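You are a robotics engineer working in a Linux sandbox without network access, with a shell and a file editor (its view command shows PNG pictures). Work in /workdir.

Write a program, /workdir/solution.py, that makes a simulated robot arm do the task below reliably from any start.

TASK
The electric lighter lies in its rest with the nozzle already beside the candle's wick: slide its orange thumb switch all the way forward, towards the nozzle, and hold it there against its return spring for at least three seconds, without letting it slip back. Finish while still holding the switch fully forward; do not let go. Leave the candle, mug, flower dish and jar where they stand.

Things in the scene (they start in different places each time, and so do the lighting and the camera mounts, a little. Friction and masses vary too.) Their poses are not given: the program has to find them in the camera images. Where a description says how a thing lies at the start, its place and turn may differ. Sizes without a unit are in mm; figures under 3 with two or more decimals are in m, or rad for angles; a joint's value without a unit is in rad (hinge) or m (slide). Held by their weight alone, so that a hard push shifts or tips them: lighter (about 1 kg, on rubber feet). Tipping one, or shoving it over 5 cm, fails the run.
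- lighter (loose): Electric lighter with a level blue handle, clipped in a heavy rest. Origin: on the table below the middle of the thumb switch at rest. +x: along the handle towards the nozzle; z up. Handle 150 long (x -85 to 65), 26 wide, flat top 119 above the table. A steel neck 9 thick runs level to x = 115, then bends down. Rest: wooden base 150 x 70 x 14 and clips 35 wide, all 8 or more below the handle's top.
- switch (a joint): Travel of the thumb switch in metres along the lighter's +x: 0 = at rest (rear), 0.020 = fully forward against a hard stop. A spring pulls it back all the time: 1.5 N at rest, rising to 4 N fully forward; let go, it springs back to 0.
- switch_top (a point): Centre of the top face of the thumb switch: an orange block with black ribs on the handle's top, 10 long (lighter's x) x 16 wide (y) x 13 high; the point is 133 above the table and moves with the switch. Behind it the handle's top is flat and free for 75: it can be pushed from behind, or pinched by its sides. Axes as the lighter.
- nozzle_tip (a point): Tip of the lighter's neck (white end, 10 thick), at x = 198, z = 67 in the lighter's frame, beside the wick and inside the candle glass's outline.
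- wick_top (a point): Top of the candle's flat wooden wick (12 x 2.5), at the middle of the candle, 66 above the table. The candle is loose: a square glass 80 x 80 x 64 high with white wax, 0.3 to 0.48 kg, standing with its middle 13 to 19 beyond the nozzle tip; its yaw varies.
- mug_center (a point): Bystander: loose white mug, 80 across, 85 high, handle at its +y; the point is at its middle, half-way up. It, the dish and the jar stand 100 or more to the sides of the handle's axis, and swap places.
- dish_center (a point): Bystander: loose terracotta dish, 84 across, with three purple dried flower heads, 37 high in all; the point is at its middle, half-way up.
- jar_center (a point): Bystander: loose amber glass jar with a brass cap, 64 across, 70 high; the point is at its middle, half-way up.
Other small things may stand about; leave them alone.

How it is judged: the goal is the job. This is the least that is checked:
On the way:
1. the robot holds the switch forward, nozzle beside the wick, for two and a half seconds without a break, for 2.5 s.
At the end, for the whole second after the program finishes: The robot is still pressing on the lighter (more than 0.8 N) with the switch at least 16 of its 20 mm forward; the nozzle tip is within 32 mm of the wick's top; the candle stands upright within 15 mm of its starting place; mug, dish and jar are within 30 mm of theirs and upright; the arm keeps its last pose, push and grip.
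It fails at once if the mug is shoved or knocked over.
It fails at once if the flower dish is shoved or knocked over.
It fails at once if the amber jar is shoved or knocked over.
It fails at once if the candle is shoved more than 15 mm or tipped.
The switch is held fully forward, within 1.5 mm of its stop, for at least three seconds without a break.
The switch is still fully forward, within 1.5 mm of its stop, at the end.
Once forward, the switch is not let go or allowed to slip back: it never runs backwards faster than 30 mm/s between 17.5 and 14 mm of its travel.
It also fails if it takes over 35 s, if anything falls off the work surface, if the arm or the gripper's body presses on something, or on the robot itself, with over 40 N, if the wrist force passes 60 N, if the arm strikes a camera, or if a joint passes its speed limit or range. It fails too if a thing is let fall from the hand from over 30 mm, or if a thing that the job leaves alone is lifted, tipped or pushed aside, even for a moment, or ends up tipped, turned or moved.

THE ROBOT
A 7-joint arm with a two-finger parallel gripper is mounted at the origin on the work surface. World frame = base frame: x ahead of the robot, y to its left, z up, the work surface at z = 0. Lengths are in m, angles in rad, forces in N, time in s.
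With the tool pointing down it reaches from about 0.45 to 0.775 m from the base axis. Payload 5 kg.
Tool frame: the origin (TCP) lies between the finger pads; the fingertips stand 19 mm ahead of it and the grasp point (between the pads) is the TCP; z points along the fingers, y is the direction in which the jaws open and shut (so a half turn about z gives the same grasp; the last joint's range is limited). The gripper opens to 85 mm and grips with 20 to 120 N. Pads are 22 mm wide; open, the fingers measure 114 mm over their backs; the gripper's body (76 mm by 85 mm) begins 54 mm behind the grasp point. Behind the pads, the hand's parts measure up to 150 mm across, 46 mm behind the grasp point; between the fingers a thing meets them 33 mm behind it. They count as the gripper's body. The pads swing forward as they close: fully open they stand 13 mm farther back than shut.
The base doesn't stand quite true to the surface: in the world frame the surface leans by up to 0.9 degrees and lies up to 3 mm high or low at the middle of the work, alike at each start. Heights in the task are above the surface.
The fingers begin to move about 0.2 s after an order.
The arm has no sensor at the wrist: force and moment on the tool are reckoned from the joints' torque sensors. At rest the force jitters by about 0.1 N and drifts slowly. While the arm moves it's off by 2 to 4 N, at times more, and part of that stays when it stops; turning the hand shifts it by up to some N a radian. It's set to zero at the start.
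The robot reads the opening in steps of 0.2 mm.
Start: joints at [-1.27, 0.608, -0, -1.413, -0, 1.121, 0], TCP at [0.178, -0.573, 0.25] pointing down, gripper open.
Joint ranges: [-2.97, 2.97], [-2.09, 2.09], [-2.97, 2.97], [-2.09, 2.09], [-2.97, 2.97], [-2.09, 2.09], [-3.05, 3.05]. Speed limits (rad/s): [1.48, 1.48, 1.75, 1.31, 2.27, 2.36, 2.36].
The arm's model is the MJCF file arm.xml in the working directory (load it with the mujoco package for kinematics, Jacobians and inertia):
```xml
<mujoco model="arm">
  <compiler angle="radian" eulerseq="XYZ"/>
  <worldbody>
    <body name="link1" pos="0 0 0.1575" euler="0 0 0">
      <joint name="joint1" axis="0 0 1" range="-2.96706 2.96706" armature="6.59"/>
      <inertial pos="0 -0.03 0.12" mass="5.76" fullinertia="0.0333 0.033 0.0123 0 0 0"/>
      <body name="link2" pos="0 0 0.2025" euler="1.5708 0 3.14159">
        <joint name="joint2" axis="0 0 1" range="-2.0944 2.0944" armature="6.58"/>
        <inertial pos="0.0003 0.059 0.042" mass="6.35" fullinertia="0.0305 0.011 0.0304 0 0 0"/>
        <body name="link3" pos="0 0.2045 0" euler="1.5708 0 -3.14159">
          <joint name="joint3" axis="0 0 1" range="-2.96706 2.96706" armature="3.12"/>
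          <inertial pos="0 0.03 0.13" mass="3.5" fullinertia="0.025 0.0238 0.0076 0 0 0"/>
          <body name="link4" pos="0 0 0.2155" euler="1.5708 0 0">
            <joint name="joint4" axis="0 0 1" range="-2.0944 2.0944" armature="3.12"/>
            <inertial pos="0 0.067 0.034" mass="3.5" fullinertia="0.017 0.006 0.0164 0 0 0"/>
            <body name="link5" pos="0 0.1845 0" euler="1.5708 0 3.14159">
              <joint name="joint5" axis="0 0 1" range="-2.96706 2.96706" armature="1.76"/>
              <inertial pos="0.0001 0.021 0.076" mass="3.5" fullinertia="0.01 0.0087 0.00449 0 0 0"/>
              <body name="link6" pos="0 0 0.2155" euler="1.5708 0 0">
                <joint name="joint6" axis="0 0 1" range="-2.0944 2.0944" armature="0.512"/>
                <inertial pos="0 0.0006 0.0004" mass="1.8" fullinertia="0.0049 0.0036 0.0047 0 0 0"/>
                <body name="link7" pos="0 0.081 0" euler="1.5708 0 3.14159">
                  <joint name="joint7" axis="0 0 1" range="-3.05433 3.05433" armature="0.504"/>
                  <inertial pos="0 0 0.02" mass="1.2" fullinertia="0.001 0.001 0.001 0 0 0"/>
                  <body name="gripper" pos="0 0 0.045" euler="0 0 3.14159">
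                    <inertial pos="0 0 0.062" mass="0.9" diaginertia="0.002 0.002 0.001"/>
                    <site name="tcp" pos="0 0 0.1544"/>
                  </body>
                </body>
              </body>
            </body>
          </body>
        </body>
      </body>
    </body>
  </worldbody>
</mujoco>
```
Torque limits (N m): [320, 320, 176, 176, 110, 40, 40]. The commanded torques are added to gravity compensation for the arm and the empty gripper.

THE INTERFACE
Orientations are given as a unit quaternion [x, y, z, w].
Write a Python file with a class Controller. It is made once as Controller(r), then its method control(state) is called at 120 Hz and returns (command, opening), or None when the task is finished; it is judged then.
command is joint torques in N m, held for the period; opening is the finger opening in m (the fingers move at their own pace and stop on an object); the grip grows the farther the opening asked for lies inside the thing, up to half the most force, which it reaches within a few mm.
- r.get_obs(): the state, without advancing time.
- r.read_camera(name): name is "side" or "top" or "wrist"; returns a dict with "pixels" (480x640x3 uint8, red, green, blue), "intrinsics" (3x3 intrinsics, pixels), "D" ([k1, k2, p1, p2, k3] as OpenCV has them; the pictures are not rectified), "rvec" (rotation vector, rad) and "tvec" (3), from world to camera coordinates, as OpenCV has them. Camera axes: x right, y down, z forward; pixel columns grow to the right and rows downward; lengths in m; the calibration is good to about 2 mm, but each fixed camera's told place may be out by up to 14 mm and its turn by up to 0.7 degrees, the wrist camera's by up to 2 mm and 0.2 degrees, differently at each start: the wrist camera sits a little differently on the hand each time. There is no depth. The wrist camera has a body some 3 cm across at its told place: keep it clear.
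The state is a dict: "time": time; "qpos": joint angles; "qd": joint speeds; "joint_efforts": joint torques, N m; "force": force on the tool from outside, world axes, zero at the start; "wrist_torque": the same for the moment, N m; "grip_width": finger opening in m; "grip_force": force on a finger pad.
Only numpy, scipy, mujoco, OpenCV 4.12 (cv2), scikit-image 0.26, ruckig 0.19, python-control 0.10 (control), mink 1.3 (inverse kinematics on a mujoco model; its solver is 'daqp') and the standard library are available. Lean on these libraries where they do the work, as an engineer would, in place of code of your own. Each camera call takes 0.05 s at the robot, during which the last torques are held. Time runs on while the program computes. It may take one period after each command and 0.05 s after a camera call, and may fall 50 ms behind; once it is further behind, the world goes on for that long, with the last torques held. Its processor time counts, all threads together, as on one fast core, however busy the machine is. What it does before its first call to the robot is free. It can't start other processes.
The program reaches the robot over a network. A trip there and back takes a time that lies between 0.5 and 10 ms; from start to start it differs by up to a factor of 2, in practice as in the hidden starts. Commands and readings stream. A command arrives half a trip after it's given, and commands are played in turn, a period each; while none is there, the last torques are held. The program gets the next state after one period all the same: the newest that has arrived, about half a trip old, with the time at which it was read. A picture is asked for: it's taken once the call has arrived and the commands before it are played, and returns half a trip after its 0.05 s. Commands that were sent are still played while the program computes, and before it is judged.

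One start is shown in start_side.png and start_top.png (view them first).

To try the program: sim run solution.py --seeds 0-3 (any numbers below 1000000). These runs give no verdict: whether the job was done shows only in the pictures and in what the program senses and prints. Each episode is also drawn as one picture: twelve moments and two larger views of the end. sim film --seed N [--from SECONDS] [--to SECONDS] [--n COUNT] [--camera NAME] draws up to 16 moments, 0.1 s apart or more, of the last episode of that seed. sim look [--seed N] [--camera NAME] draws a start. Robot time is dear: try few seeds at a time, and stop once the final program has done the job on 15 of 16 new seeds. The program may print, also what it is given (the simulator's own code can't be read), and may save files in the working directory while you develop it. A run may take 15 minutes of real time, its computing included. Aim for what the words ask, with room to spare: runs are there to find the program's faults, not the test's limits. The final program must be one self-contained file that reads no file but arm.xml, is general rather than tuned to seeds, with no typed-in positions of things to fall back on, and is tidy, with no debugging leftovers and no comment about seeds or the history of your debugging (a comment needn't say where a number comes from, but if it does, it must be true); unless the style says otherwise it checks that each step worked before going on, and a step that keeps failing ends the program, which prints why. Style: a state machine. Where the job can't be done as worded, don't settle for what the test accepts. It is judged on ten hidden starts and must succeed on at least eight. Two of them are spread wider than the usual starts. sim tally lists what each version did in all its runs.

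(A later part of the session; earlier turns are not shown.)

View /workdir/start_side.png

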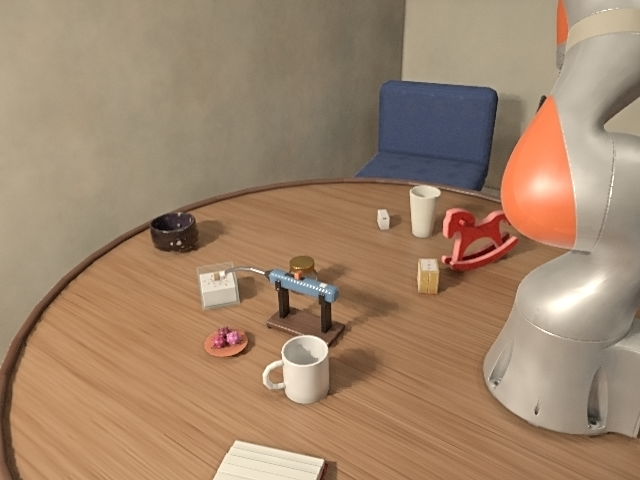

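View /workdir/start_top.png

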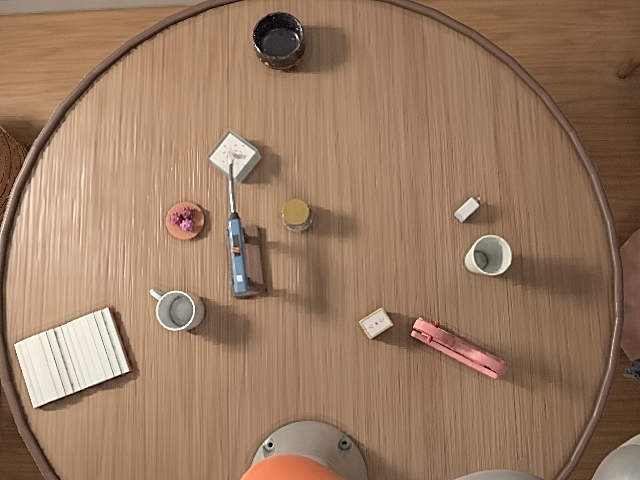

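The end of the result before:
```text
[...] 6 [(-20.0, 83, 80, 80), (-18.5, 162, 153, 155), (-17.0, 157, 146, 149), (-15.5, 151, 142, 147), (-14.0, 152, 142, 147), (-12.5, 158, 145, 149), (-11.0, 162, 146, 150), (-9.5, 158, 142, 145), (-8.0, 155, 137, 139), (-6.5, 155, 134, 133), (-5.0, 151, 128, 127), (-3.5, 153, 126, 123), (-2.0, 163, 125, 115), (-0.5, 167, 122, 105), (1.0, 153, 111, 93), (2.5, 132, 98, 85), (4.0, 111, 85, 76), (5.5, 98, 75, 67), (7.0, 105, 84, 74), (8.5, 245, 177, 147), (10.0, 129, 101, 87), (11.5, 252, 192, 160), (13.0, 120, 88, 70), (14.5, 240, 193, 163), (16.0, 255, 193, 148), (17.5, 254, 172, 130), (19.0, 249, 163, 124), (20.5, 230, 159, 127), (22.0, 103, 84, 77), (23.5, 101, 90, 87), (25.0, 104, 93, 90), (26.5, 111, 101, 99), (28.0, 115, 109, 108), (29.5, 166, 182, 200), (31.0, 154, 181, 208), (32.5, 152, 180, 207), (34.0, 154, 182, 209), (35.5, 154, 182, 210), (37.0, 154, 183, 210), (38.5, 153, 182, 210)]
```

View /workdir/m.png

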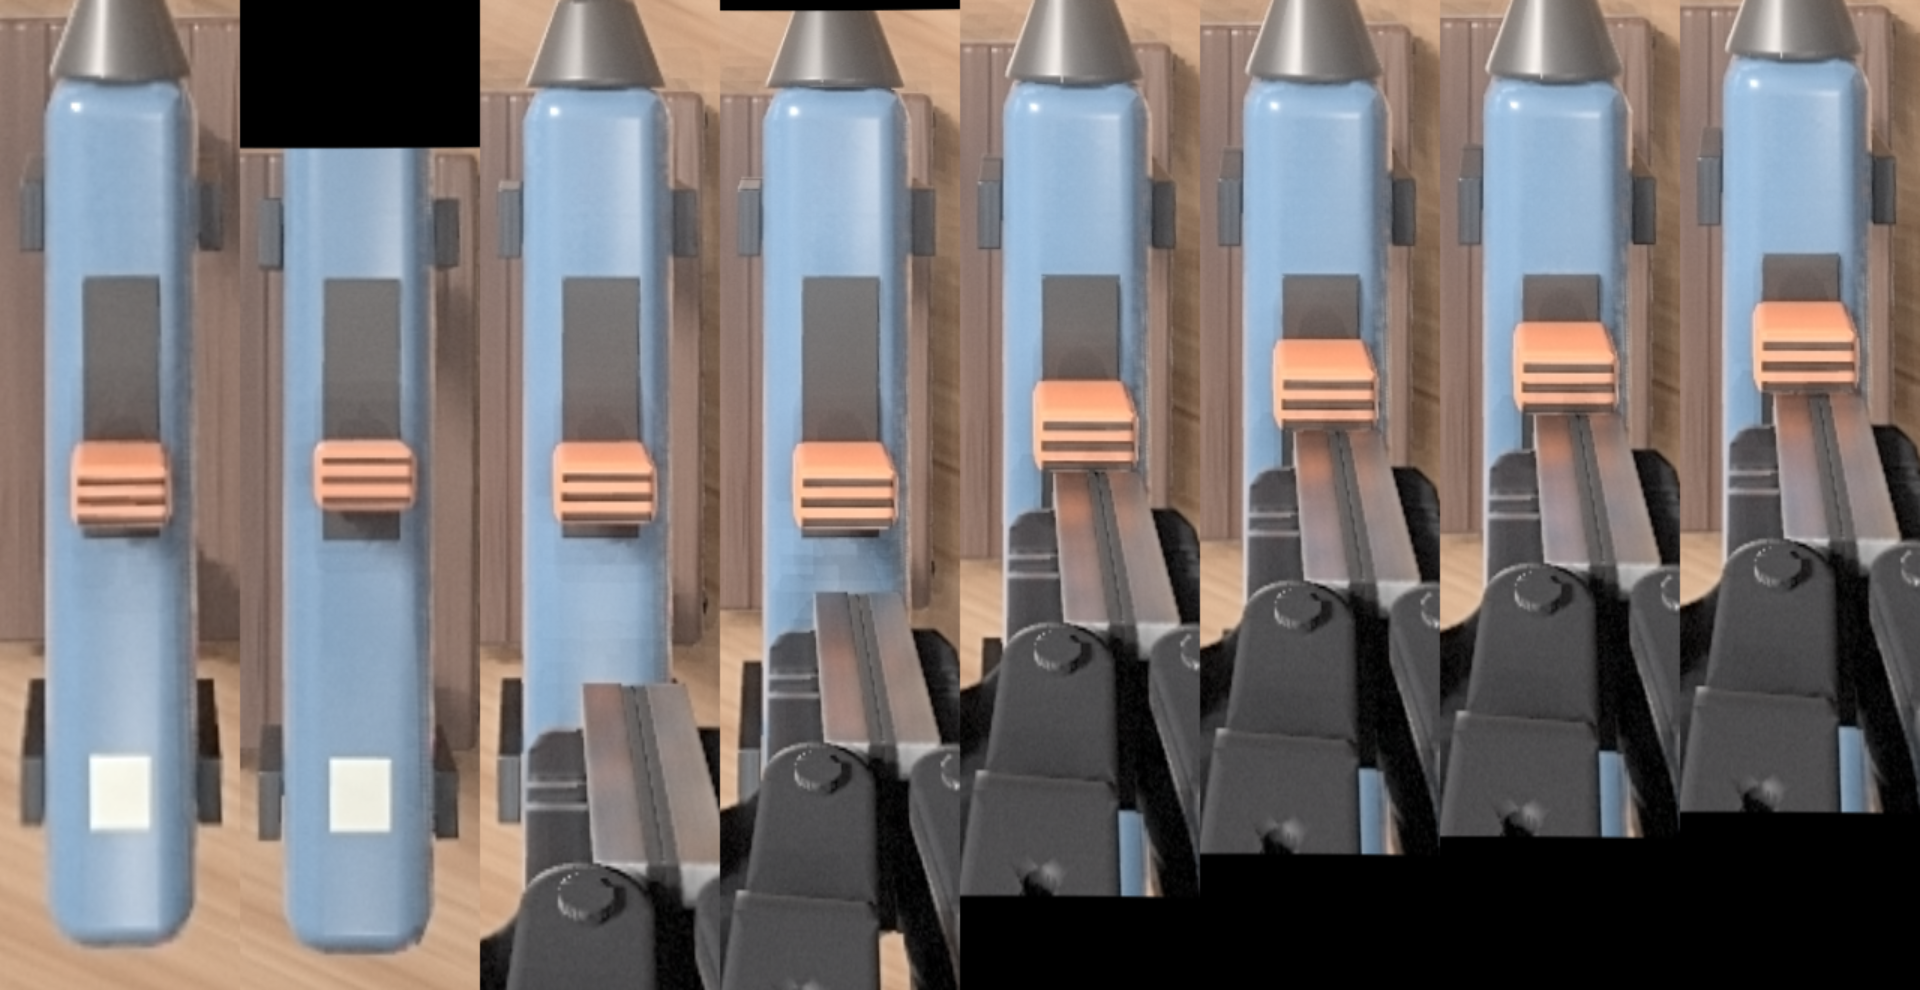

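```bash
cd /workdir; cat > solution.py <<'E'
"""Slide the lighter's thumb switch fully forward and hold it there.

The top camera finds the handle and the wrist camera fixes its place and height. The shut
fingers then push the switch from behind. The rest tips at little more than the spring's force,
so the travel is read from the wrist picture, as the shortening of the dark slot ahead of the
switch, and the last of the stroke is a slow creep that ends when the stop is felt.
"""
from collections import Counter, deque
from dataclasses import dataclass
from enum import Enum, auto

import cv2
import mink
import mujoco
import numpy as np
import ruckig
from scipy.ndimage import gaussian_filter1d

PERIOD = 1 / 120
UP = np.array([0.0, 0.0, 1.0])

# The lighter, along its own axes (m).
HANDLE_TOP = 0.119
HANDLE_REAR, HANDLE_FRONT, HANDLE_WIDTH = -0.085, 0.065, 0.026
SLOT_REAR, SLOT_END, SLOT_WIDTH = -0.010, 0.032, 0.013
SWITCH_HALF_LENGTH = 0.005
STROKE = 0.020

# The hand (m).
FINGERTIP_AHEAD = 0.019
PAD_HALF_WIDTH = 0.011
OPEN, SHUT = 0.085, 0.0

# Fingertip stations: (along the lighter, above the handle's top).
OVERVIEW = (0.0, 0.115)
FRONT_VIEW = (0.040, 0.055)
REAR_VIEW = (-0.027, 0.055)
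ENTRY = (-0.027, 0.0055)

FIRST_PUSH = 0.014      # pushed unseen: short of the stop by more than the camera's error
CREEP_LENGTH = 0.0015   # the last of the stroke is crept
CREEP_OVERRUN = 0.0005  # how far past the expected stop a creep may go
FULL_TRAVEL = 0.0192    # least reading taken for fully forward
HOLD_TIME = 4.5
SETTLE_TIME = 0.35
TIME_LIMIT = 33.0
MAX_FAILURES = 3


class StepFailed(Exception):
    """A step's check did not pass."""


@dataclass(frozen=True)
class Frame:
    """A level frame. The lighter's has its origin on the handle's top, under the switch at rest."""
    origin: np.ndarray
    yaw: float

    @property
    def forward(self):
        return np.array([np.cos(self.yaw), np.sin(self.yaw), 0.0])

    @property
    def left(self):
        return np.cross(UP, self.forward)

    def point(self, x, y=0.0, z=0.0):
        return self.origin + x * self.forward + y * self.left + z * UP


# ---------------------------------------------------------------- vision

class Picture:
    """A camera picture with its calibration."""

    def __init__(self, shot):
        self.pixels = np.asarray(shot["pixels"])
        self.intrinsics = np.asarray(shot["intrinsics"], float)
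        self.distortion = np.asarray(shot["D"], float)
        self.rotation = cv2.Rodrigues(np.asarray(shot["rvec"], float))[0]
        self.eye = -self.rotation.T @ np.ravel(shot["tvec"])

    def rectify(self, frame, xs, ys):
        """Resample on an even grid in the frame's plane: columns along xs, rows along ys."""
        grid_to_ray = self.rotation @ np.column_stack([
            (xs[1] - xs[0]) * frame.forward,
            (ys[1] - ys[0]) * frame.left,
            frame.point(xs[0], ys[0]) - self.eye])
        maps = cv2.initUndistortRectifyMap(
            self.intrinsics, self.distortion, np.linalg.inv(grid_to_ray), np.eye(3),
            (len(xs), len(ys)), cv2.CV_32FC1)
        patch = cv2.remap(self.pixels, *maps, cv2.INTER_LINEAR, borderMode=cv2.BORDER_REPLICATE)
        return patch.astype(np.float32)


def handle_template(turn, step):
    """How blue the handle looks from above, centred on the lighter's origin."""
    half = round(0.095 / step)
    u, v = np.meshgrid(*2 * [np.arange(-half, half + 1) * step])
    x = u * np.cos(turn) + v * np.sin(turn)
    y = v * np.cos(turn) - u * np.sin(turn)

    def bar(rear, front, width):
        inside = np.minimum(np.minimum(x - rear, front - x), width / 2 - abs(y))
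        return np.clip(inside / step + 0.5, 0, 1)

    handle = bar(HANDLE_REAR, HANDLE_FRONT, HANDLE_WIDTH)
    return (handle - bar(SLOT_REAR, SLOT_END, SLOT_WIDTH)).astype(np.float32)


def find_handle(picture, around, half_size, step, turns):
    """The lighter's frame, by matching the blue handle in a window about the frame `around`."""
    xs, ys = (np.arange(-half, half, step) for half in half_size)
    patch = picture.rectify(around, xs, ys)
    red, blue = patch[..., 0], patch[..., 2]
    blueness = np.clip((blue - red) / (blue + red + 20), 0, 0.12)
    # A faint dither keeps the normalised match defined where nothing is blue.
    blueness += 0.01 * (np.indices(blueness.shape).sum(axis=0) % 2).astype(np.float32)
    matches = []
    for turn in turns:
        template = handle_template(turn, step)
        scores = cv2.matchTemplate(blueness, template, cv2.TM_CCOEFF_NORMED)
        _, score, _, corner = cv2.minMaxLoc(scores)
        column, row = np.array(corner) + len(template) // 2
        matches.append((score, xs[column], ys[row], turn))
    score, x, y, turn = max(matches)
    if score < 0.5:
        raise StepFailed(f"no blue handle in the picture (best match {score:.2f})")
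    return Frame(around.point(x, y), around.yaw + turn)


def rising_edge(places, profile, near, within):
    """The place of the profile's steepest rise close to `near`, to a fraction of a sample."""
    slope = gaussian_filter1d(profile, 1.5, order=1)
    peak = np.argmax(np.where(abs(places - near) <= within, slope, -np.inf))
    if slope[peak] < 1.0:
        raise StepFailed("an edge of the switch or of its slot cannot be seen")
    weight = np.clip(slope - slope[peak] / 2, 0, None) * (abs(places - places[peak]) < 0.001)
    return np.average(places, weights=weight)


def read_slot(picture, lighter):
    """The middle of the slot's front end, and the length of slot bare ahead of the switch."""
    xs, ys = np.arange(-0.008, 0.046, 0.0002), np.arange(-0.014, 0.014, 0.0002)
    patch = picture.rectify(lighter, xs, ys)
    red, _, blue = patch[abs(ys) < 0.003].mean(axis=0).T
    end = rising_edge(xs, blue, SLOT_END, 0.006)

    across = patch[:, abs(xs - (end - 0.003)) < 0.002, 2].mean(axis=1)
    middle = (rising_edge(ys, across, SLOT_WIDTH / 2, 0.004)
              + rising_edge(ys, -across, -SLOT_WIDTH / 2, 0.004)) / 2

    orange = np.where(xs < end, red - blue, 0)
    if orange.max() < 35:
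        raise StepFailed("the orange switch cannot be seen")
    switch_front = rising_edge(xs, -red, xs[orange > 0.6 * orange.max()][-1], 0.0015)
    return lighter.point(end, middle), end - switch_front


def triangulate(sights):
    """The point nearest to lines of sight, each given as (eye, a point on the line)."""
    rows, sides = [], []
    for eye, point in sights:
        ray = (point - eye) / np.linalg.norm(point - eye)
        rows.append(np.eye(3) - np.outer(ray, ray))
        sides.append(rows[-1] @ eye)
    return np.linalg.lstsq(np.vstack(rows), np.concatenate(sides), rcond=None)[0]


# ---------------------------------------------------------------- motion

class Arm:
    """Point-to-point moves of the shut fingers' tip, tracked by computed torque."""

    MAX_SPEED = 0.6 * np.array([1.48, 1.48, 1.75, 1.31, 2.27, 2.36, 2.36])
    MAX_TORQUE = 0.9 * np.array([320, 320, 176, 176, 110, 40, 40])
    MAX_ACCELERATION, MAX_JERK = 2.0, 10.0
    RANGE_MARGIN = 0.05
    KP, KD, KI = 576.0, 38.0, 2300.0

    def __init__(self):
        self.model = mujoco.MjModel.from_xml_path("arm.xml")
        self.model.site("tcp").pos[2] += FINGERTIP_AHEAD
        self.model.site("tcp").sameframe = 0
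        self.model.jnt_range[:] += [self.RANGE_MARGIN, -self.RANGE_MARGIN]
        self.data = mujoco.MjData(self.model)
        self.integral = np.zeros(7)
        self.goal = None
        self.trajectory = None
        self.start_time = self.end_time = 0.0

    def tip(self, q):
        self.data.qpos[:] = q
        mujoco.mj_kinematics(self.model, self.data)
        return self.data.site("tcp").xpos.copy()

    def solve(self, position, yaw):
        """Joints for a hand pointing down, camera towards `yaw`; near the base it leans a little."""
        guess = self.goal.copy()
        guess[0] = np.arctan2(position[1], position[0])
        guess[[2, 4]] = 0.0
        guess[6] = (guess[0] - yaw + np.pi) % (2 * np.pi) - np.pi
        configuration = mink.Configuration(self.model, np.clip(guess, *self.model.jnt_range.T))
        pose = mink.FrameTask("tcp", "site", position_cost=1.0, orientation_cost=0.01)
        rotation = mink.SO3.from_rpy_radians(np.pi, 0.0, yaw)
        pose.set_target(mink.SE3.from_rotation_and_translation(rotation, position))
        elbow_up = mink.PostureTask(self.model, cost=[0, 0, 1, 0, 0, 0, 0])
        elbow_up.set_target(guess)
        for _ in range(30):
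            step = mink.solve_ik(configuration, [pose, elbow_up], 1.0, "daqp", damping=1e-8)
            configuration.integrate_inplace(step, 1.0)
            if np.abs(step).max() < 1e-5:
                break
        error = pose.compute_error(configuration)
        if np.linalg.norm(error[:3]) > 0.001 or np.linalg.norm(error[3:]) > 0.25:
            raise StepFailed(f"the hand cannot reach {np.round(position, 3)}")
        return configuration.q

    def move(self, position, yaw, speed, now):
        """Start a move that is straight in joint space, at about `speed` at the fingertips."""
        target = self.solve(position, yaw)
        distance = max(np.linalg.norm(position - self.tip(self.goal)), 1e-4)
        joint_speed = max(np.abs(target - self.goal).max() * speed / distance, 1e-4)
        plan = ruckig.InputParameter(7)
        plan.current_position, plan.target_position = self.goal, target
        plan.max_velocity = np.minimum(self.MAX_SPEED, joint_speed)
        plan.max_acceleration = [min(self.MAX_ACCELERATION, joint_speed / 0.2)] * 7
        plan.max_jerk = [self.MAX_JERK] * 7
        plan.synchronization = ruckig.Synchronization.Phase
        self.trajectory = ruckig.Trajectory(7)
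        ruckig.Ruckig(7).calculate(plan, self.trajectory)
        self.goal, self.start_time = target, now
        self.end_time = now + self.trajectory.duration

    def stay(self, q, now):
        self.goal, self.trajectory, self.end_time = np.array(q), None, now

    def torque(self, obs):
        if self.trajectory is None or obs["time"] >= self.end_time:
            q, qd, qdd = self.goal, np.zeros(7), np.zeros(7)
        else:
            q, qd, qdd = map(np.array, self.trajectory.at_time(obs["time"] - self.start_time))
        error = q - obs["qpos"]
        self.integral = np.clip(self.integral + self.KI * error * PERIOD, -4.0, 4.0)
        acceleration = qdd + self.KP * error + self.KD * (qd - obs["qd"]) + self.integral
        self.data.qpos[:] = obs["qpos"]
        mujoco.mj_forward(self.model, self.data)
        torque = np.zeros(7)
        mujoco.mj_mulM(self.model, self.data, torque, acceleration)
        return np.clip(torque, -self.MAX_TORQUE, self.MAX_TORQUE)


# ---------------------------------------------------------------- the task

class State(Enum):
    FIND = auto()
    ALIGN = auto()
    SIGHT_FRONT = auto()
    SIGHT_REAR = auto()
    LOWER = auto()
    PUSH = auto()
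    SEAT = auto()
    HOLD = auto()
    BACK_OFF = auto()
    RISE = auto()
    DONE = auto()
    FAILED = auto()


# Where to go on after a failed check; any other state is simply tried again.
RECOVERY = {State.SIGHT_FRONT: State.RISE, State.SIGHT_REAR: State.RISE, State.PUSH: State.BACK_OFF}


class Controller:
    """Each state runs with the arm at rest: it checks the last step and starts the next move."""

    def __init__(self, r):
        self.robot = r
        self.arm = Arm()
        self.arm.stay(r.get_obs()["qpos"], 0.0)
        self.handlers = {
            State.FIND: self.find, State.ALIGN: self.align,
            State.SIGHT_FRONT: self.sight_front, State.SIGHT_REAR: self.sight_rear,
            State.LOWER: self.lower, State.PUSH: self.push, State.SEAT: self.seat,
            State.HOLD: self.hold, State.BACK_OFF: self.back_off, State.RISE: self.rise}
        self.state = State.FIND
        self.failures = Counter()
        self.obs = None
        self.wake_time = SETTLE_TIME
        self.opening = OPEN
        self.forces = deque(maxlen=6)
        self.guard = None          # (direction, force along it that ends the move)
        self.blocked = False       # the last move was ended by its guard
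        self.pending_move = None
        self.lighter = None
        self.front_sight = None
        self.gap_at_rest = None
        self.creeps = 0
        self.hold_start = None

    def control(self, state):
        self.obs = state
        now = state["time"]
        self.forces.append(state["force"])
        try:
            if now > TIME_LIMIT:
                print(f"Giving up: out of time in {self.state.name}.")
                return None
            if self.pending_move:
                # Begun on a fresh reading, as time passes while a picture is taken.
                move, self.pending_move = self.pending_move, None
                self.arm.move(*move, now)
            elif now < self.arm.end_time:
                self.watch_guard()
            elif now >= max(self.wake_time, self.arm.end_time + SETTLE_TIME):
                self.state = self.handlers[self.state]()
        except StepFailed as reason:
            self.state = self.recover(reason)
        if self.state in (State.DONE, State.FAILED):
            return None
        return self.arm.torque(state), self.opening

    def recover(self, reason):
        self.failures[self.state] += 1
        if self.failures[self.state] >= MAX_FAILURES:
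            print(f"Giving up in {self.state.name}: {reason}.")
            return State.FAILED
        print(f"{self.state.name} failed: {reason}; trying again.")
        self.wait(SETTLE_TIME)
        return RECOVERY.get(self.state, self.state)

    # -- helpers

    def wait(self, duration):
        self.wake_time = self.obs["time"] + duration

    def look(self, camera="wrist"):
        return Picture(self.robot.read_camera(camera))

    def force_along(self, direction):
        return np.mean(self.forces, axis=0) @ direction

    def go(self, along, above, speed, resisted=None, limit=None):
        """Move the fingertips over the handle; stop if the force along `resisted` grows by `limit`."""
        self.pending_move = (self.lighter.point(along, 0.0, above), self.lighter.yaw, speed)
        self.guard = None if resisted is None else (resisted, self.force_along(resisted) + limit)
        self.blocked = False

    def advance(self, distance, speed, limit):
        along = (self.arm.tip(self.arm.goal) - self.lighter.origin) @ self.lighter.forward
        self.go(along + distance, ENTRY[1], speed, -self.lighter.forward, limit)

    def watch_guard(self):
        if self.guard and self.force_along(self.guard[0]) > self.guard[1]:
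            self.arm.stay(self.obs["qpos"], self.obs["time"])
            self.blocked = True

    def read_travel(self):
        slot_end, gap = read_slot(self.look(), self.lighter)
        if np.linalg.norm(slot_end - self.lighter.point(SLOT_END)) > 0.004:
            raise StepFailed("the lighter has shifted")
        return self.gap_at_rest - gap

    # -- states

    def find(self):
        """Search the whole work area in the top picture and go above the lighter."""
        work_area = Frame(np.array([0.55, 0.0, HANDLE_TOP]), 0.0)
        self.lighter = find_handle(self.look("top"), work_area, (0.38, 0.52), 0.004,
                                   np.radians(np.arange(-180, 180, 5)))
        self.go(*OVERVIEW, speed=0.6)
        return State.ALIGN

    def align(self):
        """Correct the top camera's estimate with the wrist camera."""
        self.lighter = find_handle(self.look(), self.lighter, (0.145, 0.145), 0.0015,
                                   np.radians(np.arange(-8, 9)))
        self.go(*FRONT_VIEW, speed=0.15)
        return State.SIGHT_FRONT

    def sight_front(self):
        """Take a first line of sight on the slot's end."""
        picture = self.look()
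        self.front_sight = (picture.eye, read_slot(picture, self.lighter)[0])
        self.go(*REAR_VIEW, speed=0.15)
        return State.SIGHT_REAR

    def sight_rear(self):
        """Cross it with a second one, which gives the handle's height, and shut the fingers."""
        picture = self.look()
        slot_end = triangulate([self.front_sight, (picture.eye, read_slot(picture, self.lighter)[0])])
        if abs(slot_end[2] - HANDLE_TOP) > 0.012:
            raise StepFailed(f"the handle's top seems {slot_end[2]:.3f} m high")
        self.lighter = Frame(slot_end - SLOT_END * self.lighter.forward, self.lighter.yaw)
        self.opening = SHUT
        self.wait(1.3)
        return State.LOWER

    def lower(self):
        """Bring the shut fingers down behind the switch."""
        if self.obs["grip_width"] > 0.002:
            raise StepFailed("the fingers are not shut")
        self.go(*ENTRY, speed=0.035, resisted=UP, limit=8.0)
        return State.PUSH

    def push(self):
        """Note where the switch rests and push it most of the way."""
        if self.blocked:
            raise StepFailed("the fingers met something on the way down")
        _, self.gap_at_rest = read_slot(self.look(), self.lighter)
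        if abs(self.gap_at_rest - (SLOT_END - SWITCH_HALF_LENGTH)) > 0.002:
            raise StepFailed("the switch is not where it should rest")
        contact = -SWITCH_HALF_LENGTH - PAD_HALF_WIDTH
        self.advance(contact + FIRST_PUSH - ENTRY[0], speed=0.012, limit=8.0)
        self.creeps = 0
        return State.SEAT

    def seat(self):
        """Close the remaining travel by sight, creeping onto the stop at the last."""
        travel = self.read_travel()
        if travel < FIRST_PUSH / 2:
            self.recover("the fingers did not carry the switch")
            return State.BACK_OFF
        if self.creeps and travel >= FULL_TRAVEL:
            self.hold_start = self.obs["time"]
            return State.HOLD
        remaining = max(STROKE - travel, 0.0)
        if remaining > 1.5 * CREEP_LENGTH:
            self.advance(remaining - CREEP_LENGTH, speed=0.006, limit=4.0)
        elif self.creeps < MAX_FAILURES:
            self.creeps += 1
            self.advance(remaining + CREEP_OVERRUN, speed=0.0015, limit=1.3)
        else:
            raise StepFailed(f"the switch goes no farther than {1000 * travel:.1f} mm")
        return State.SEAT

    def hold(self):
        """Keep still and see that the switch stays forward; finish without letting go."""
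        held = self.obs["time"] - self.hold_start
        travel = self.read_travel()
        if travel < FULL_TRAVEL - 0.0002:
            return State.SEAT
        if held < HOLD_TIME:
            self.wait(min(1.5, HOLD_TIME - held))
            return State.HOLD
        print(f"Done: switch held for {held:.1f} s, now at {1000 * travel:.1f} mm.")
        return State.DONE

    def back_off(self):
        """Return slowly to just above the entry, clear of the switch."""
        self.go(ENTRY[0], ENTRY[1] + 0.002, speed=0.02)
        return State.RISE

    def rise(self):
        """Go up again for a fresh look."""
        self.go(ENTRY[0], OVERVIEW[1], speed=0.15)
        self.opening = OPEN
        return State.ALIGN
E
cat > dev/t.py <<'E'
import sys,pickle,time; sys.path.insert(0,'.')
from solution import *
np.set_printoptions(precision=4,suppress=True)
pics,log,o,u=pickle.load(open('dev/d1.pk','rb'))
W=Frame(np.array([0.55, 0.0, HANDLE_TOP]), 0.0)
c=dict(pics[0])
for i in [*range(2,7),*range(9,23),1]:
    c['pixels']=cv2.imread(f'pics/look_{i}.png')[:,:,::-1].copy(); t=time.process_time()
    L=find_handle(Picture(c),W,(.38,.52),.004,np.radians(np.arange(-180,180,5))); print(L.origin,round(np.degrees(L.yaw)),np.hypot(*L.origin[:2]).round(3),round(time.process_time()-t,3))
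t=time.process_time();L=find_handle(Picture(pics[1]),L,(.145,.145),.0015,np.radians(np.arange(-8,9)));print(L,time.process_time()-t)
S=[]
for p in pics[1:9]:
    t=time.process_time();P=Picture(p); e,g=read_slot(P,L); S.append((P.eye,e)); print(e,g,time.process_time()-t)
print(triangulate(S[:2]),triangulate(S[:7]))
a=Arm(); a.stay([-1.27, 0.608, -0, -1.413, -0, 1.121, 0],0); print(a.tip(a.goal))
for p,y in [((.5,0,.125),0),((.39,0,.125),1.2),((.37,0,.125),0),((.75,.1,.23),-1.5),((.5,-.3,.23),2)]:
    t=time.process_time();q=a.solve(np.array(p),y);print(q,a.tip(q),a.data.site_xmat[0][[2,5,8]],time.process_time()-t)
E
python dev/t.py
```

```text
[0.49  0.032 0.119] -60 0.491 0.058
[0.442 0.016 0.119] 20 0.442 0.056
[0.582 0.004 0.119] -50 0.582 0.057
[0.482 0.108 0.119] 0 0.494 0.056
[0.526 0.036 0.119] -10 0.527 0.056
[ 0.438 -0.004  0.119] -45 0.438 0.056
[0.442 0.036 0.119] 5 0.443 0.056
[ 0.478 -0.064  0.119] 35 0.482 0.056
[ 0.558 -0.016  0.119] -50 0.558 0.052
[0.434 0.032 0.119] -65 0.435 0.056
[0.53  0.216 0.119] -35 0.572 0.055
[0.486 0.088 0.119] -5 0.494 0.056
[0.562 0.032 0.119] 20 0.563 0.057
[0.538 0.1   0.119] -60 0.547 0.054
[ 0.506 -0.084  0.119] -30 0.513 0.057
[ 0.51  -0.132  0.119] -5 0.527 0.054
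[0.422 0.16  0.119] -55 0.451 0.056
[0.498 0.188 0.119] -45 0.532 0.057
[ 0.498 -0.044  0.119] 15 0.5 0.056
[0.486 0.044 0.119] 65 0.488 0.059
Frame(origin=array([0.4963, 0.0282, 0.119 ]), yaw=np.float64(1.1519173063162575)) 0.02702347999999999
[0.5094 0.0579 0.119 ] 0.02768020771568165 0.0020288200000000423
[0.5091 0.0576 0.119 ] 0.027013324660620255 0.0015673000000000492
[0.5094 0.0578 0.119 ] 0.027582524783696733 0.0015556800000000592
[0.5094 0.0578 0.119 ] 0.027674091718946726 0.0014890700000003143
[0.5095 0.0581 0.119 ] 0.017641700740757008 0.0012185399999999902
[0.5094 0.0582 0.119 ] 0.010831260108616136 0.0014055499999998666
[0.5094 0.0582 0.119 ] 0.007999884435140752 0.0014141699999998814
[0.5108 0.0614 0.119 ] 0.008084242701555906 0.0017271000000000925
[0.5092 0.0577 0.1177] [0.5091 0.0577 0.1174]
[ 0.1777 -0.573   0.2313]
[ 0.      0.5649 -0.     -1.8181 -0.      0.7585  0.    ] [ 0.5   -0.     0.125] [ 0.  0. -1.] 0.002445279999999883
[-0.      0.4418 -0.     -2.0444 -0.      0.7669 -1.2   ] [ 0.39  -0.     0.125] [-0.1113 -0.     -0.9938] 0.0017028099999998325
[-0.      0.4489 -0.     -2.0444 -0.      0.8288  0.    ] [ 0.3701 -0.      0.125 ] [-0.1795 -0.     -0.9838] 0.0018620000000000303
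[ 0.1326  1.0274  0.     -0.6631  0.      1.4511  1.6326] [0.75 0.1  0.23] [ 0.  0. -1.] 0.0016973000000000127
[-0.5404  0.5729 -0.     -1.4745 -0.      1.0941 -2.5404] [ 0.5  -0.3   0.23] [ 0. -0. -1.] 0.0012118299999999138
```

```bash
cd /workdir; python - <<'E'
s=open('solution.py').read()
s=s.replace("    SEAT = auto()\n","    CHECK_PUSH = auto()\n    SEAT = auto()\n")
s=s.replace("RECOVERY = {State.SIGHT_FRONT: State.RISE, State.SIGHT_REAR: State.RISE, State.PUSH: State.BACK_OFF}","RECOVERY = {State.SIGHT_FRONT: State.RISE, State.SIGHT_REAR: State.RISE,\n            State.PUSH: State.BACK_OFF, State.CHECK_PUSH: State.BACK_OFF}")
s=s.replace("""State.PUSH: self.push, State.SEAT: self.seat,
            State.HOLD: self.hold, State.BACK_OFF: self.back_off, State.RISE: self.rise}""","""State.PUSH: self.push, State.CHECK_PUSH: self.check_push,
            State.SEAT: self.seat, State.HOLD: self.hold,
            State.BACK_OFF: self.back_off, State.RISE: self.rise}""")
s=s.replace("""        self.creeps = 0
        return State.SEAT
""","""        self.creeps = 0
        return State.CHECK_PUSH

    def check_push(self):
        \"\"\"See that the switch came along.\"\"\"
        if self.read_travel() < FIRST_PUSH / 2:
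            raise StepFailed("the fingers did not carry the switch")
        self.wait(0.2)
        return State.SEAT
""")
s=s.replace("""        if travel < FIRST_PUSH / 2:
            self.recover("the fingers did not carry the switch")
            return State.BACK_OFF
""","")
open('solution.py','w').write(s)
E
cat > dev/wrap.py <<'E'

import pickle
_C=Controller
class Controller(_C):
    def __init__(s,r):
        super().__init__(r); s.log=[]; s.pics=[]
    def look(s,camera="wrist"):
        p=super().look(camera); s.pics.append((s.state.name,p.__dict__)); return p
    def read_travel(s):
        t=super().read_travel(); e,_=read_slot(s.last(),s.lighter); d=e-s.lighter.point(SLOT_END)
        print(f"{s.obs['time']:.1f} {s.state.name} travel {t*1e3:.2f} blocked {s.blocked} shift {d@s.lighter.forward*1e3:.2f} {d@s.lighter.left*1e3:.2f} tip {(s.arm.tip(s.obs['qpos'])-s.lighter.origin)@s.lighter.forward*1e3:.2f} F {s.force_along(-s.lighter.forward):.1f}"); return t
    def last(s):
        p=Picture.__new__(Picture); p.__dict__=s.pics[-1][1]; return p
    def control(s,st):
        o=super().control(st); s.log.append((st,s.state.name,s.arm.tip(st['qpos'])))
        if o is None:
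            print(s.lighter,s.gap_at_rest)
            pickle.dump((s.pics,s.log,s.lighter.origin,s.lighter.yaw),open(f'dev/r_{s.lighter.origin[0]:.4f}.pk','wb'))
        return o
E
cat solution.py dev/wrap.py > dev/w.py; sim run dev/w.py --seeds 2-4
```

```text
seed 2: ran (21.06 s)
  peaks (forces smoothed over 0.04 s; joint_speed as a share of its limit): {'wrist_N': 7.98, 'joint_speed': 0.6}
  printed:
    11.4 CHECK_PUSH travel 11.84 blocked False shift 0.11 0.03 tip -1.98 F 2.1
    11.6 SEAT travel 11.84 blocked False shift 0.12 0.03 tip -1.98 F 2.0
    13.4 SEAT travel 18.45 blocked False shift 0.10 -0.02 tip 4.65 F 2.5
    15.2 SEAT travel 19.81 blocked True shift 0.51 -0.00 tip 6.49 F 3.8
    15.3 HOLD travel 19.81 blocked True shift 0.62 0.01 tip 6.59 F 3.8
    16.8 HOLD travel 19.83 blocked True shift 0.53 0.01 tip 6.53 F 3.9
    18.3 HOLD travel 19.83 blocked True shift 0.53 0.00 tip 6.52 F 3.9
    19.7 HOLD travel 19.82 blocked True shift 0.54 0.01 tip 6.53 F 4.1
    Done: switch held for 4.5 s, now at 19.8 mm.
    Frame(origin=array([0.49314218, 0.01171034, 0.11632741]), yaw=np.float64(-1.0471975511965976)) 0.028128737883488034
seed 3: ran (20.95 s)
  peaks (forces smoothed over 0.04 s; joint_speed as a share of its limit): {'wrist_N': 5.86, 'joint_speed': 0.6}
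  printed:
    11.5 CHECK_PUSH travel 11.21 blocked False shift 2.53 0.12 tip -2.04 F 5.5
    11.7 SEAT travel 11.25 blocked False shift 2.51 0.12 tip -2.02 F 5.5
    13.5 SEAT travel 18.49 blocked False shift 2.51 0.01 tip 5.28 F 6.4
    15.1 SEAT travel 19.81 blocked True shift 2.52 -0.18 tip 6.62 F 7.5
    15.2 HOLD travel 19.81 blocked True shift 2.52 -0.17 tip 6.60 F 7.4
    16.6 HOLD travel 19.83 blocked True shift 2.52 -0.17 tip 6.63 F 7.5
    18.1 HOLD travel 19.84 blocked True shift 2.50 -0.17 tip 6.63 F 7.5
    19.6 HOLD travel 19.83 blocked True shift 2.54 -0.17 tip 6.65 F 6.9
    Done: switch held for 4.5 s, now at 19.8 mm.
    Frame(origin=array([0.42974   , 0.01890841, 0.11761606]), yaw=np.float64(0.41887902047863906)) 0.027975780319464932
seed 4: ran (20.93 s)
  peaks (forces smoothed over 0.04 s; joint_speed as a share of its limit): {'wrist_N': 5.47, 'joint_speed': 0.6}
  printed:
    11.5 CHECK_PUSH travel 13.72 blocked False shift 0.16 -0.14 tip -1.99 F 3.3
    11.7 SEAT travel 13.73 blocked False shift 0.19 -0.13 tip -1.96 F 3.0
    13.1 SEAT travel 18.54 blocked False shift 0.12 -0.11 tip 2.78 F 3.8
    15.1 SEAT travel 19.78 blocked False shift 0.83 -0.24 tip 4.75 F 4.0
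    15.1 HOLD travel 19.76 blocked False shift 0.84 -0.26 tip 4.77 F 4.0
    16.6 HOLD travel 19.76 blocked False shift 0.82 -0.22 tip 4.71 F 3.7
    18.1 HOLD travel 19.80 blocked False shift 0.81 -0.22 tip 4.72 F 3.5
    19.6 HOLD travel 19.78 blocked False shift 0.81 -0.21 tip 4.73 F 3.4
    Done: switch held for 4.5 s, now at 19.8 mm.
    Frame(origin=array([6.00096940e-01, 5.33947482e-04, 1.16776091e-01]), yaw=np.float64(-0.8377580409572781)) 0.02805242276714582
seed 2 drawn, picture: /workdir/pics/film_5_2.png
seed 3 drawn, picture: /workdir/pics/film_5_3.png
seed 4 drawn, picture: /workdir/pics/film_5_4.png
3 run
```

```bash
cd /workdir; cat > dev/pl2.py <<'E'
import pickle,numpy as np,cv2,sys,matplotlib; matplotlib.use('Agg'); import matplotlib.pyplot as plt
n=len(sys.argv)-1
f,a=plt.subplots(3,n,figsize=(18,11),sharex=True,squeeze=False);rows=[]
for k,fn in enumerate(sys.argv[1:]):
    pics,log,o,y=pickle.load(open(fn,'rb'));u=np.array([np.cos(y),np.sin(y)])
    rows.append(np.hstack([p['pixels'][:,160:480,::-1] for _,p in [pics[i] for i in (1,2,4,5,7,-1)]]))
    log=[l for l in log if l[0]['time']>6]
    t=np.array([l[0]['time'] for l in log]);R=np.array([[*u,0],[-u[1],u[0],0],[0,0,1]])
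    F=np.array([l[0]['force'] for l in log])@R.T;P=(np.array([l[2] for l in log])-o)@R.T*1e3
    a[0,k].plot(t,F-F[np.searchsorted(t,8.5)]);a[1,k].plot(t,P);a[1,k].set_ylim(-30,12);a[2,k].plot(t,[l[0]['qd'] for l in log]);a[2,k].set_ylim(-.03,.03)
[x.grid() for x in a.ravel()];plt.tight_layout();plt.savefig('p.png');cv2.imwrite('m.png',np.vstack(rows))
E
python dev/pl2.py dev/r_0.4931.pk dev/r_0.4297.pk dev/r_0.6001.pk
```

View /workdir/m.png

View /workdir/p.png

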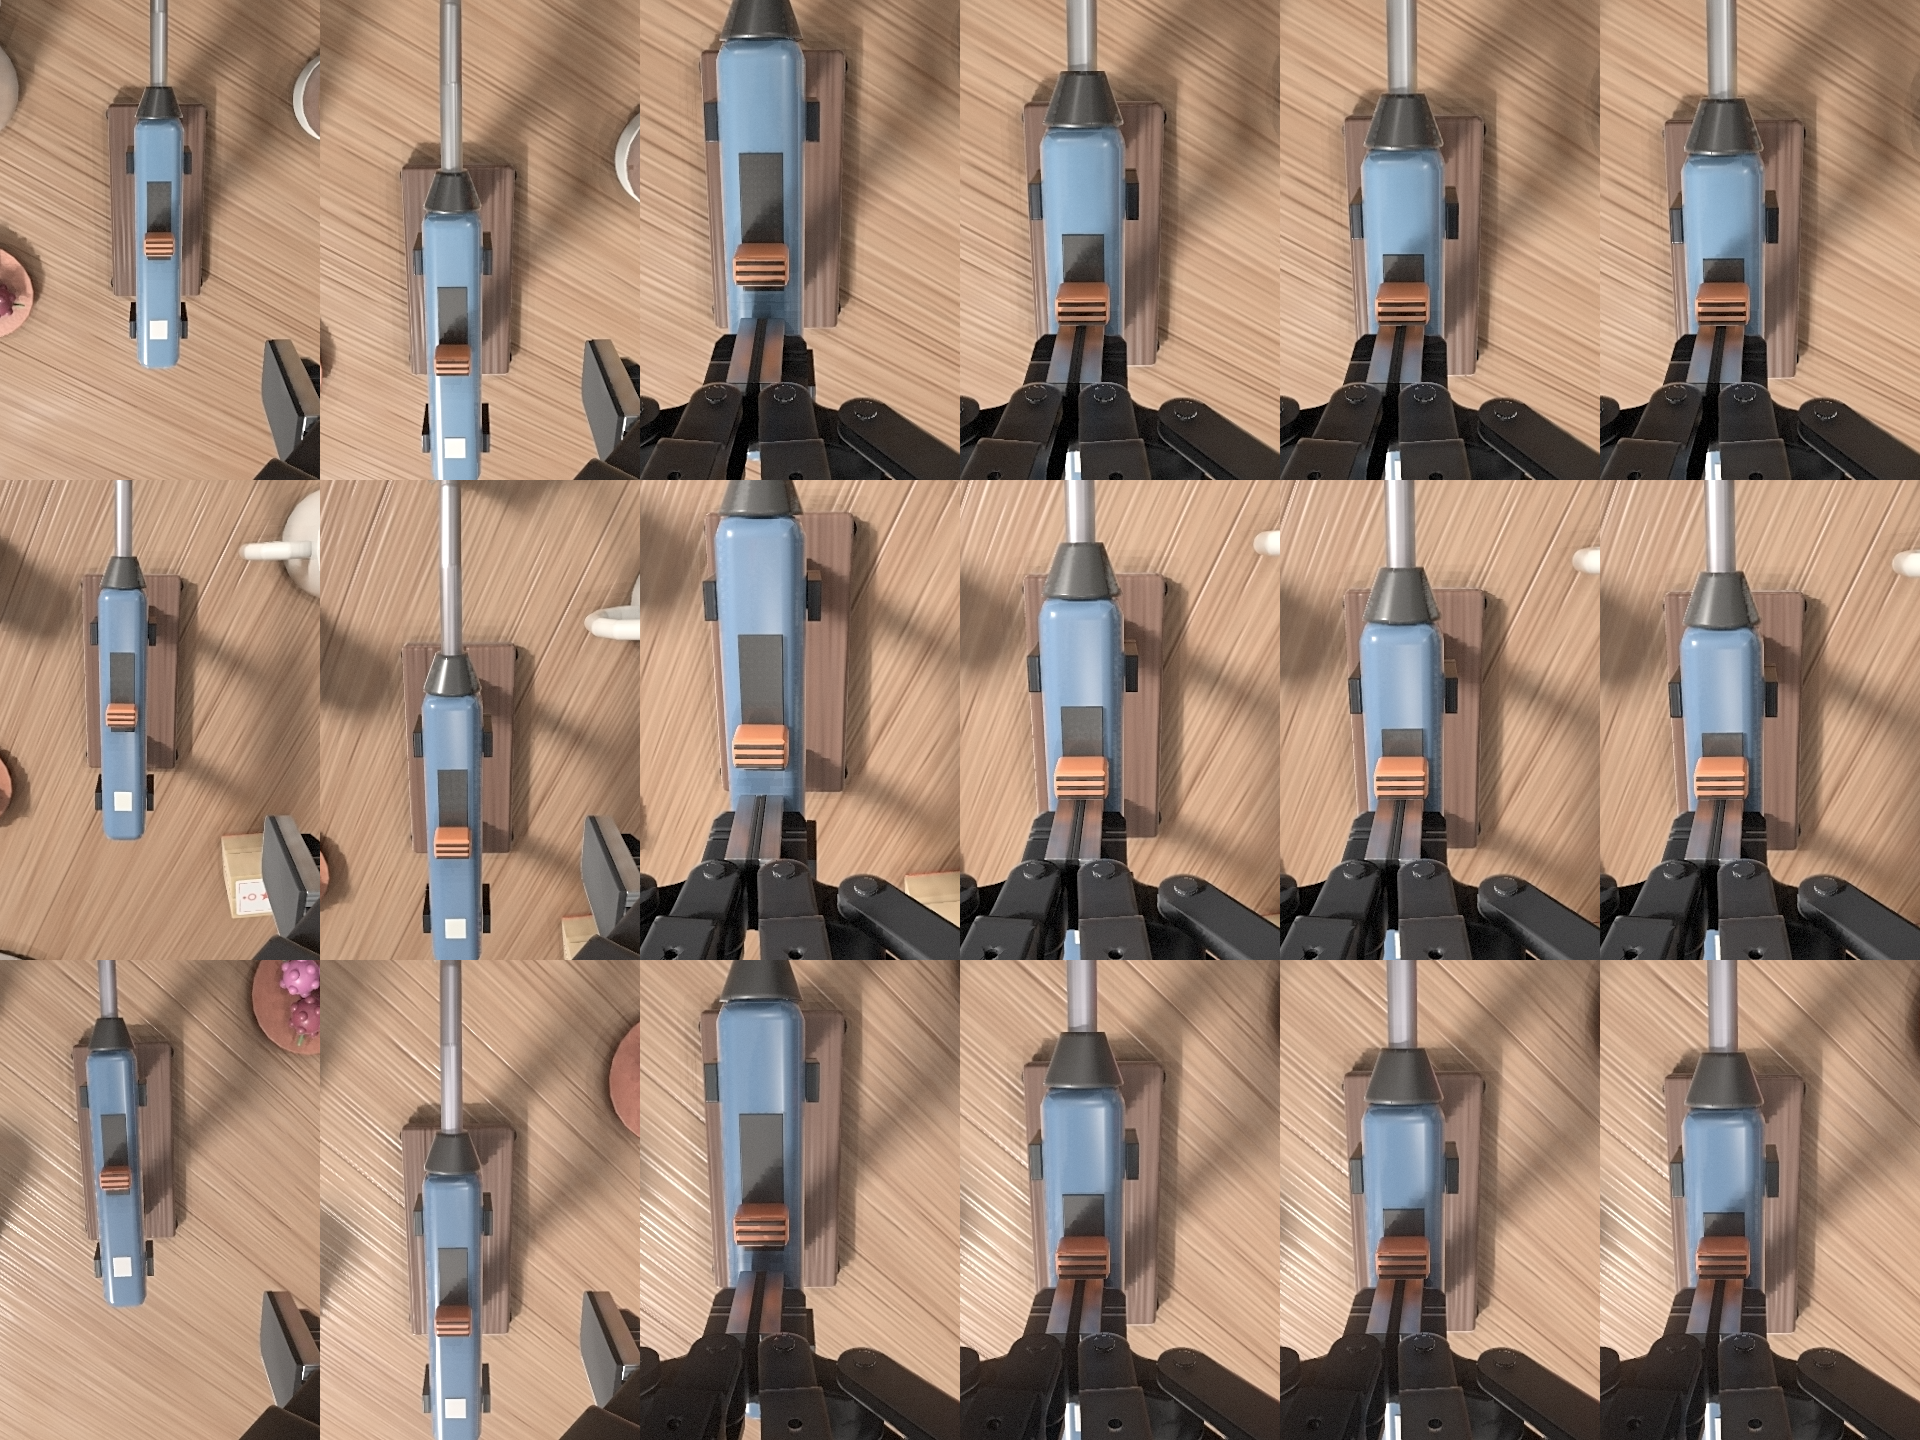

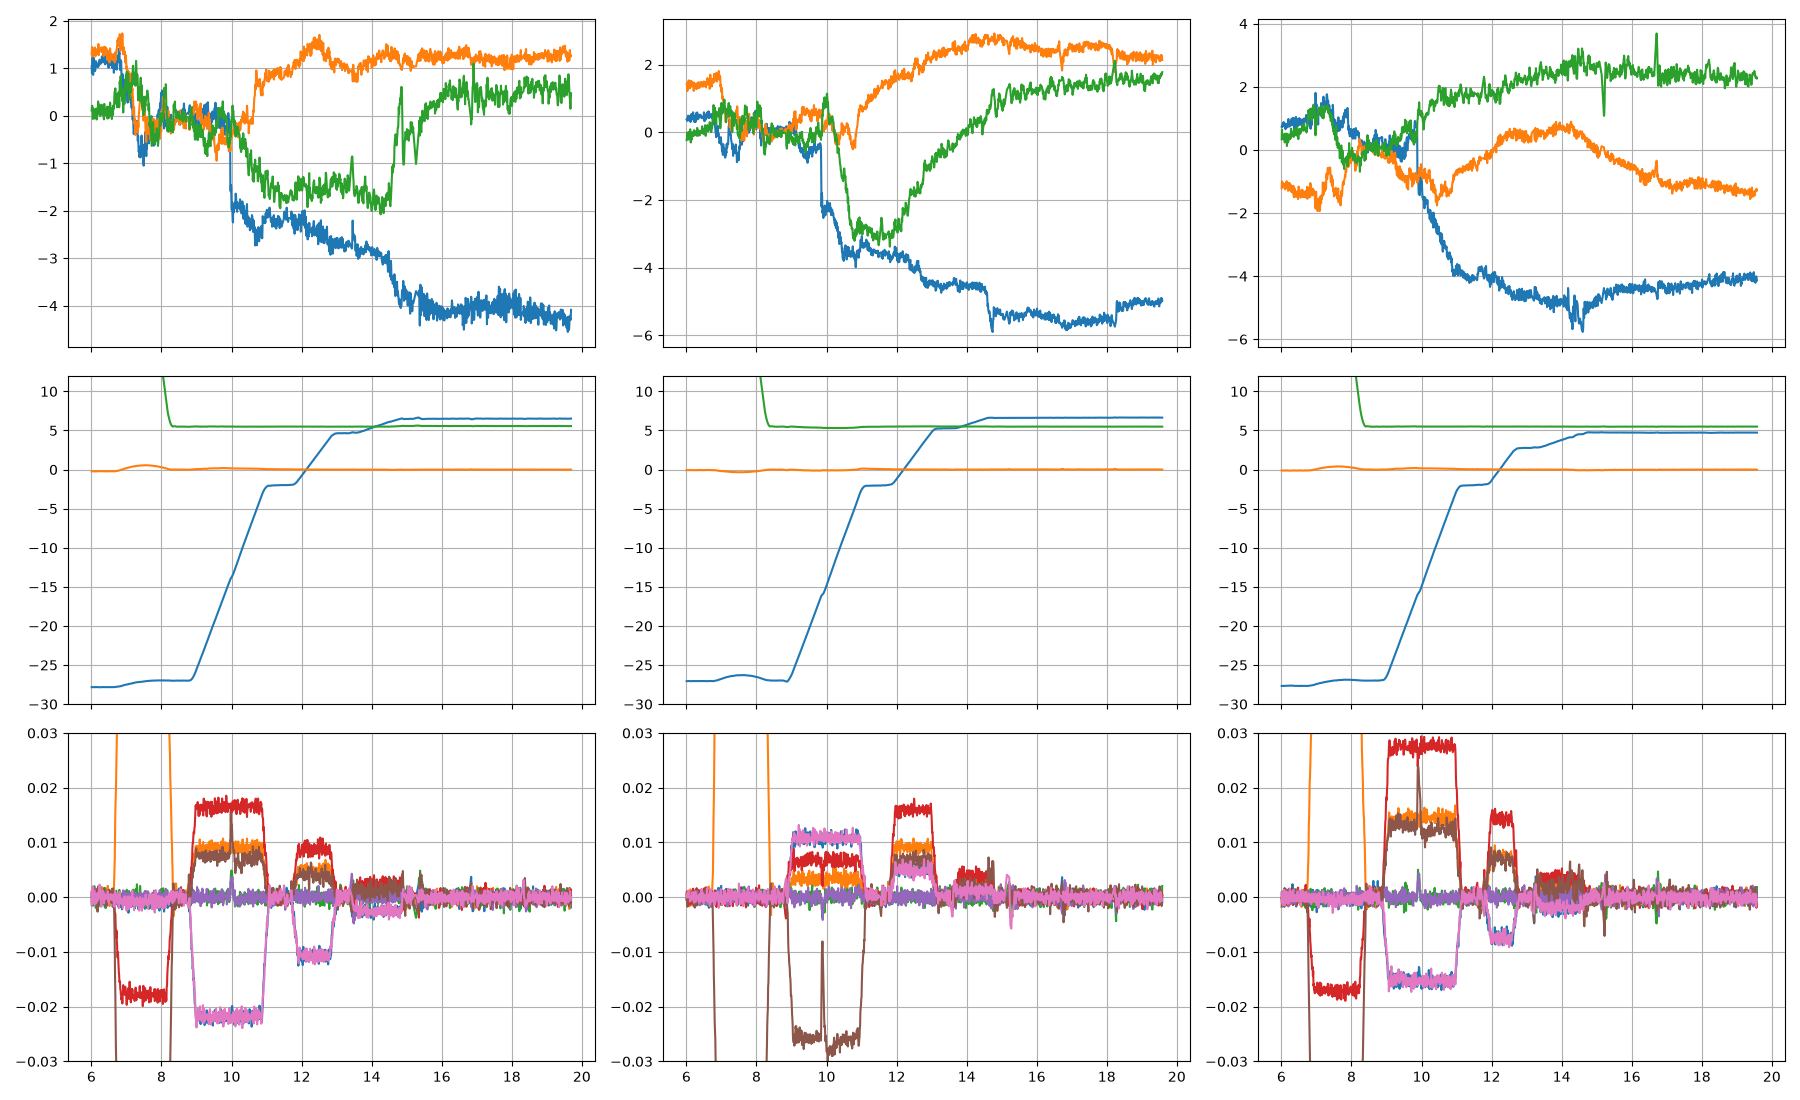

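```bash
cd /workdir; cat > dev/base_shift.py <<'E'
import sys,pickle; sys.path.insert(0,'.')
from solution import *
for fn in sys.argv[1:]:
    pics,log,o,y=pickle.load(open(fn,'rb')); L=Frame(o-np.array([0,0,.105]),y); out=[]
    for n,d in pics[4:]:
        P=Picture.__new__(Picture);P.__dict__=d
        xs,ys=np.arange(.035,.085,.0002),np.arange(-.045,-.018,.0002)
        p=P.rectify(L,xs,ys)[(ys>-.031)&(ys<-.024)].mean(0).sum(1)
        out.append(round(1e3*rising_edge(xs,p,.065,.012),2))
    print(fn,out)
E
python dev/base_shift.py dev/r_*.pk
```

```text
dev/r_0.4297.pk [np.float64(66.09), np.float64(68.85), np.float64(68.81), np.float64(69.02), np.float64(68.91), np.float64(68.9), np.float64(68.88), np.float64(68.87), np.float64(68.91)]
dev/r_0.4931.pk [np.float64(64.4), np.float64(64.81), np.float64(64.84), np.float64(64.98), np.float64(65.21), np.float64(65.08), np.float64(65.26), np.float64(65.2), np.float64(65.11)]
dev/r_0.6001.pk [np.float64(64.42), np.float64(64.84), np.float64(64.8), np.float64(64.94), np.float64(65.61), np.float64(65.6), np.float64(65.68), np.float64(65.6), np.float64(65.58)]
```

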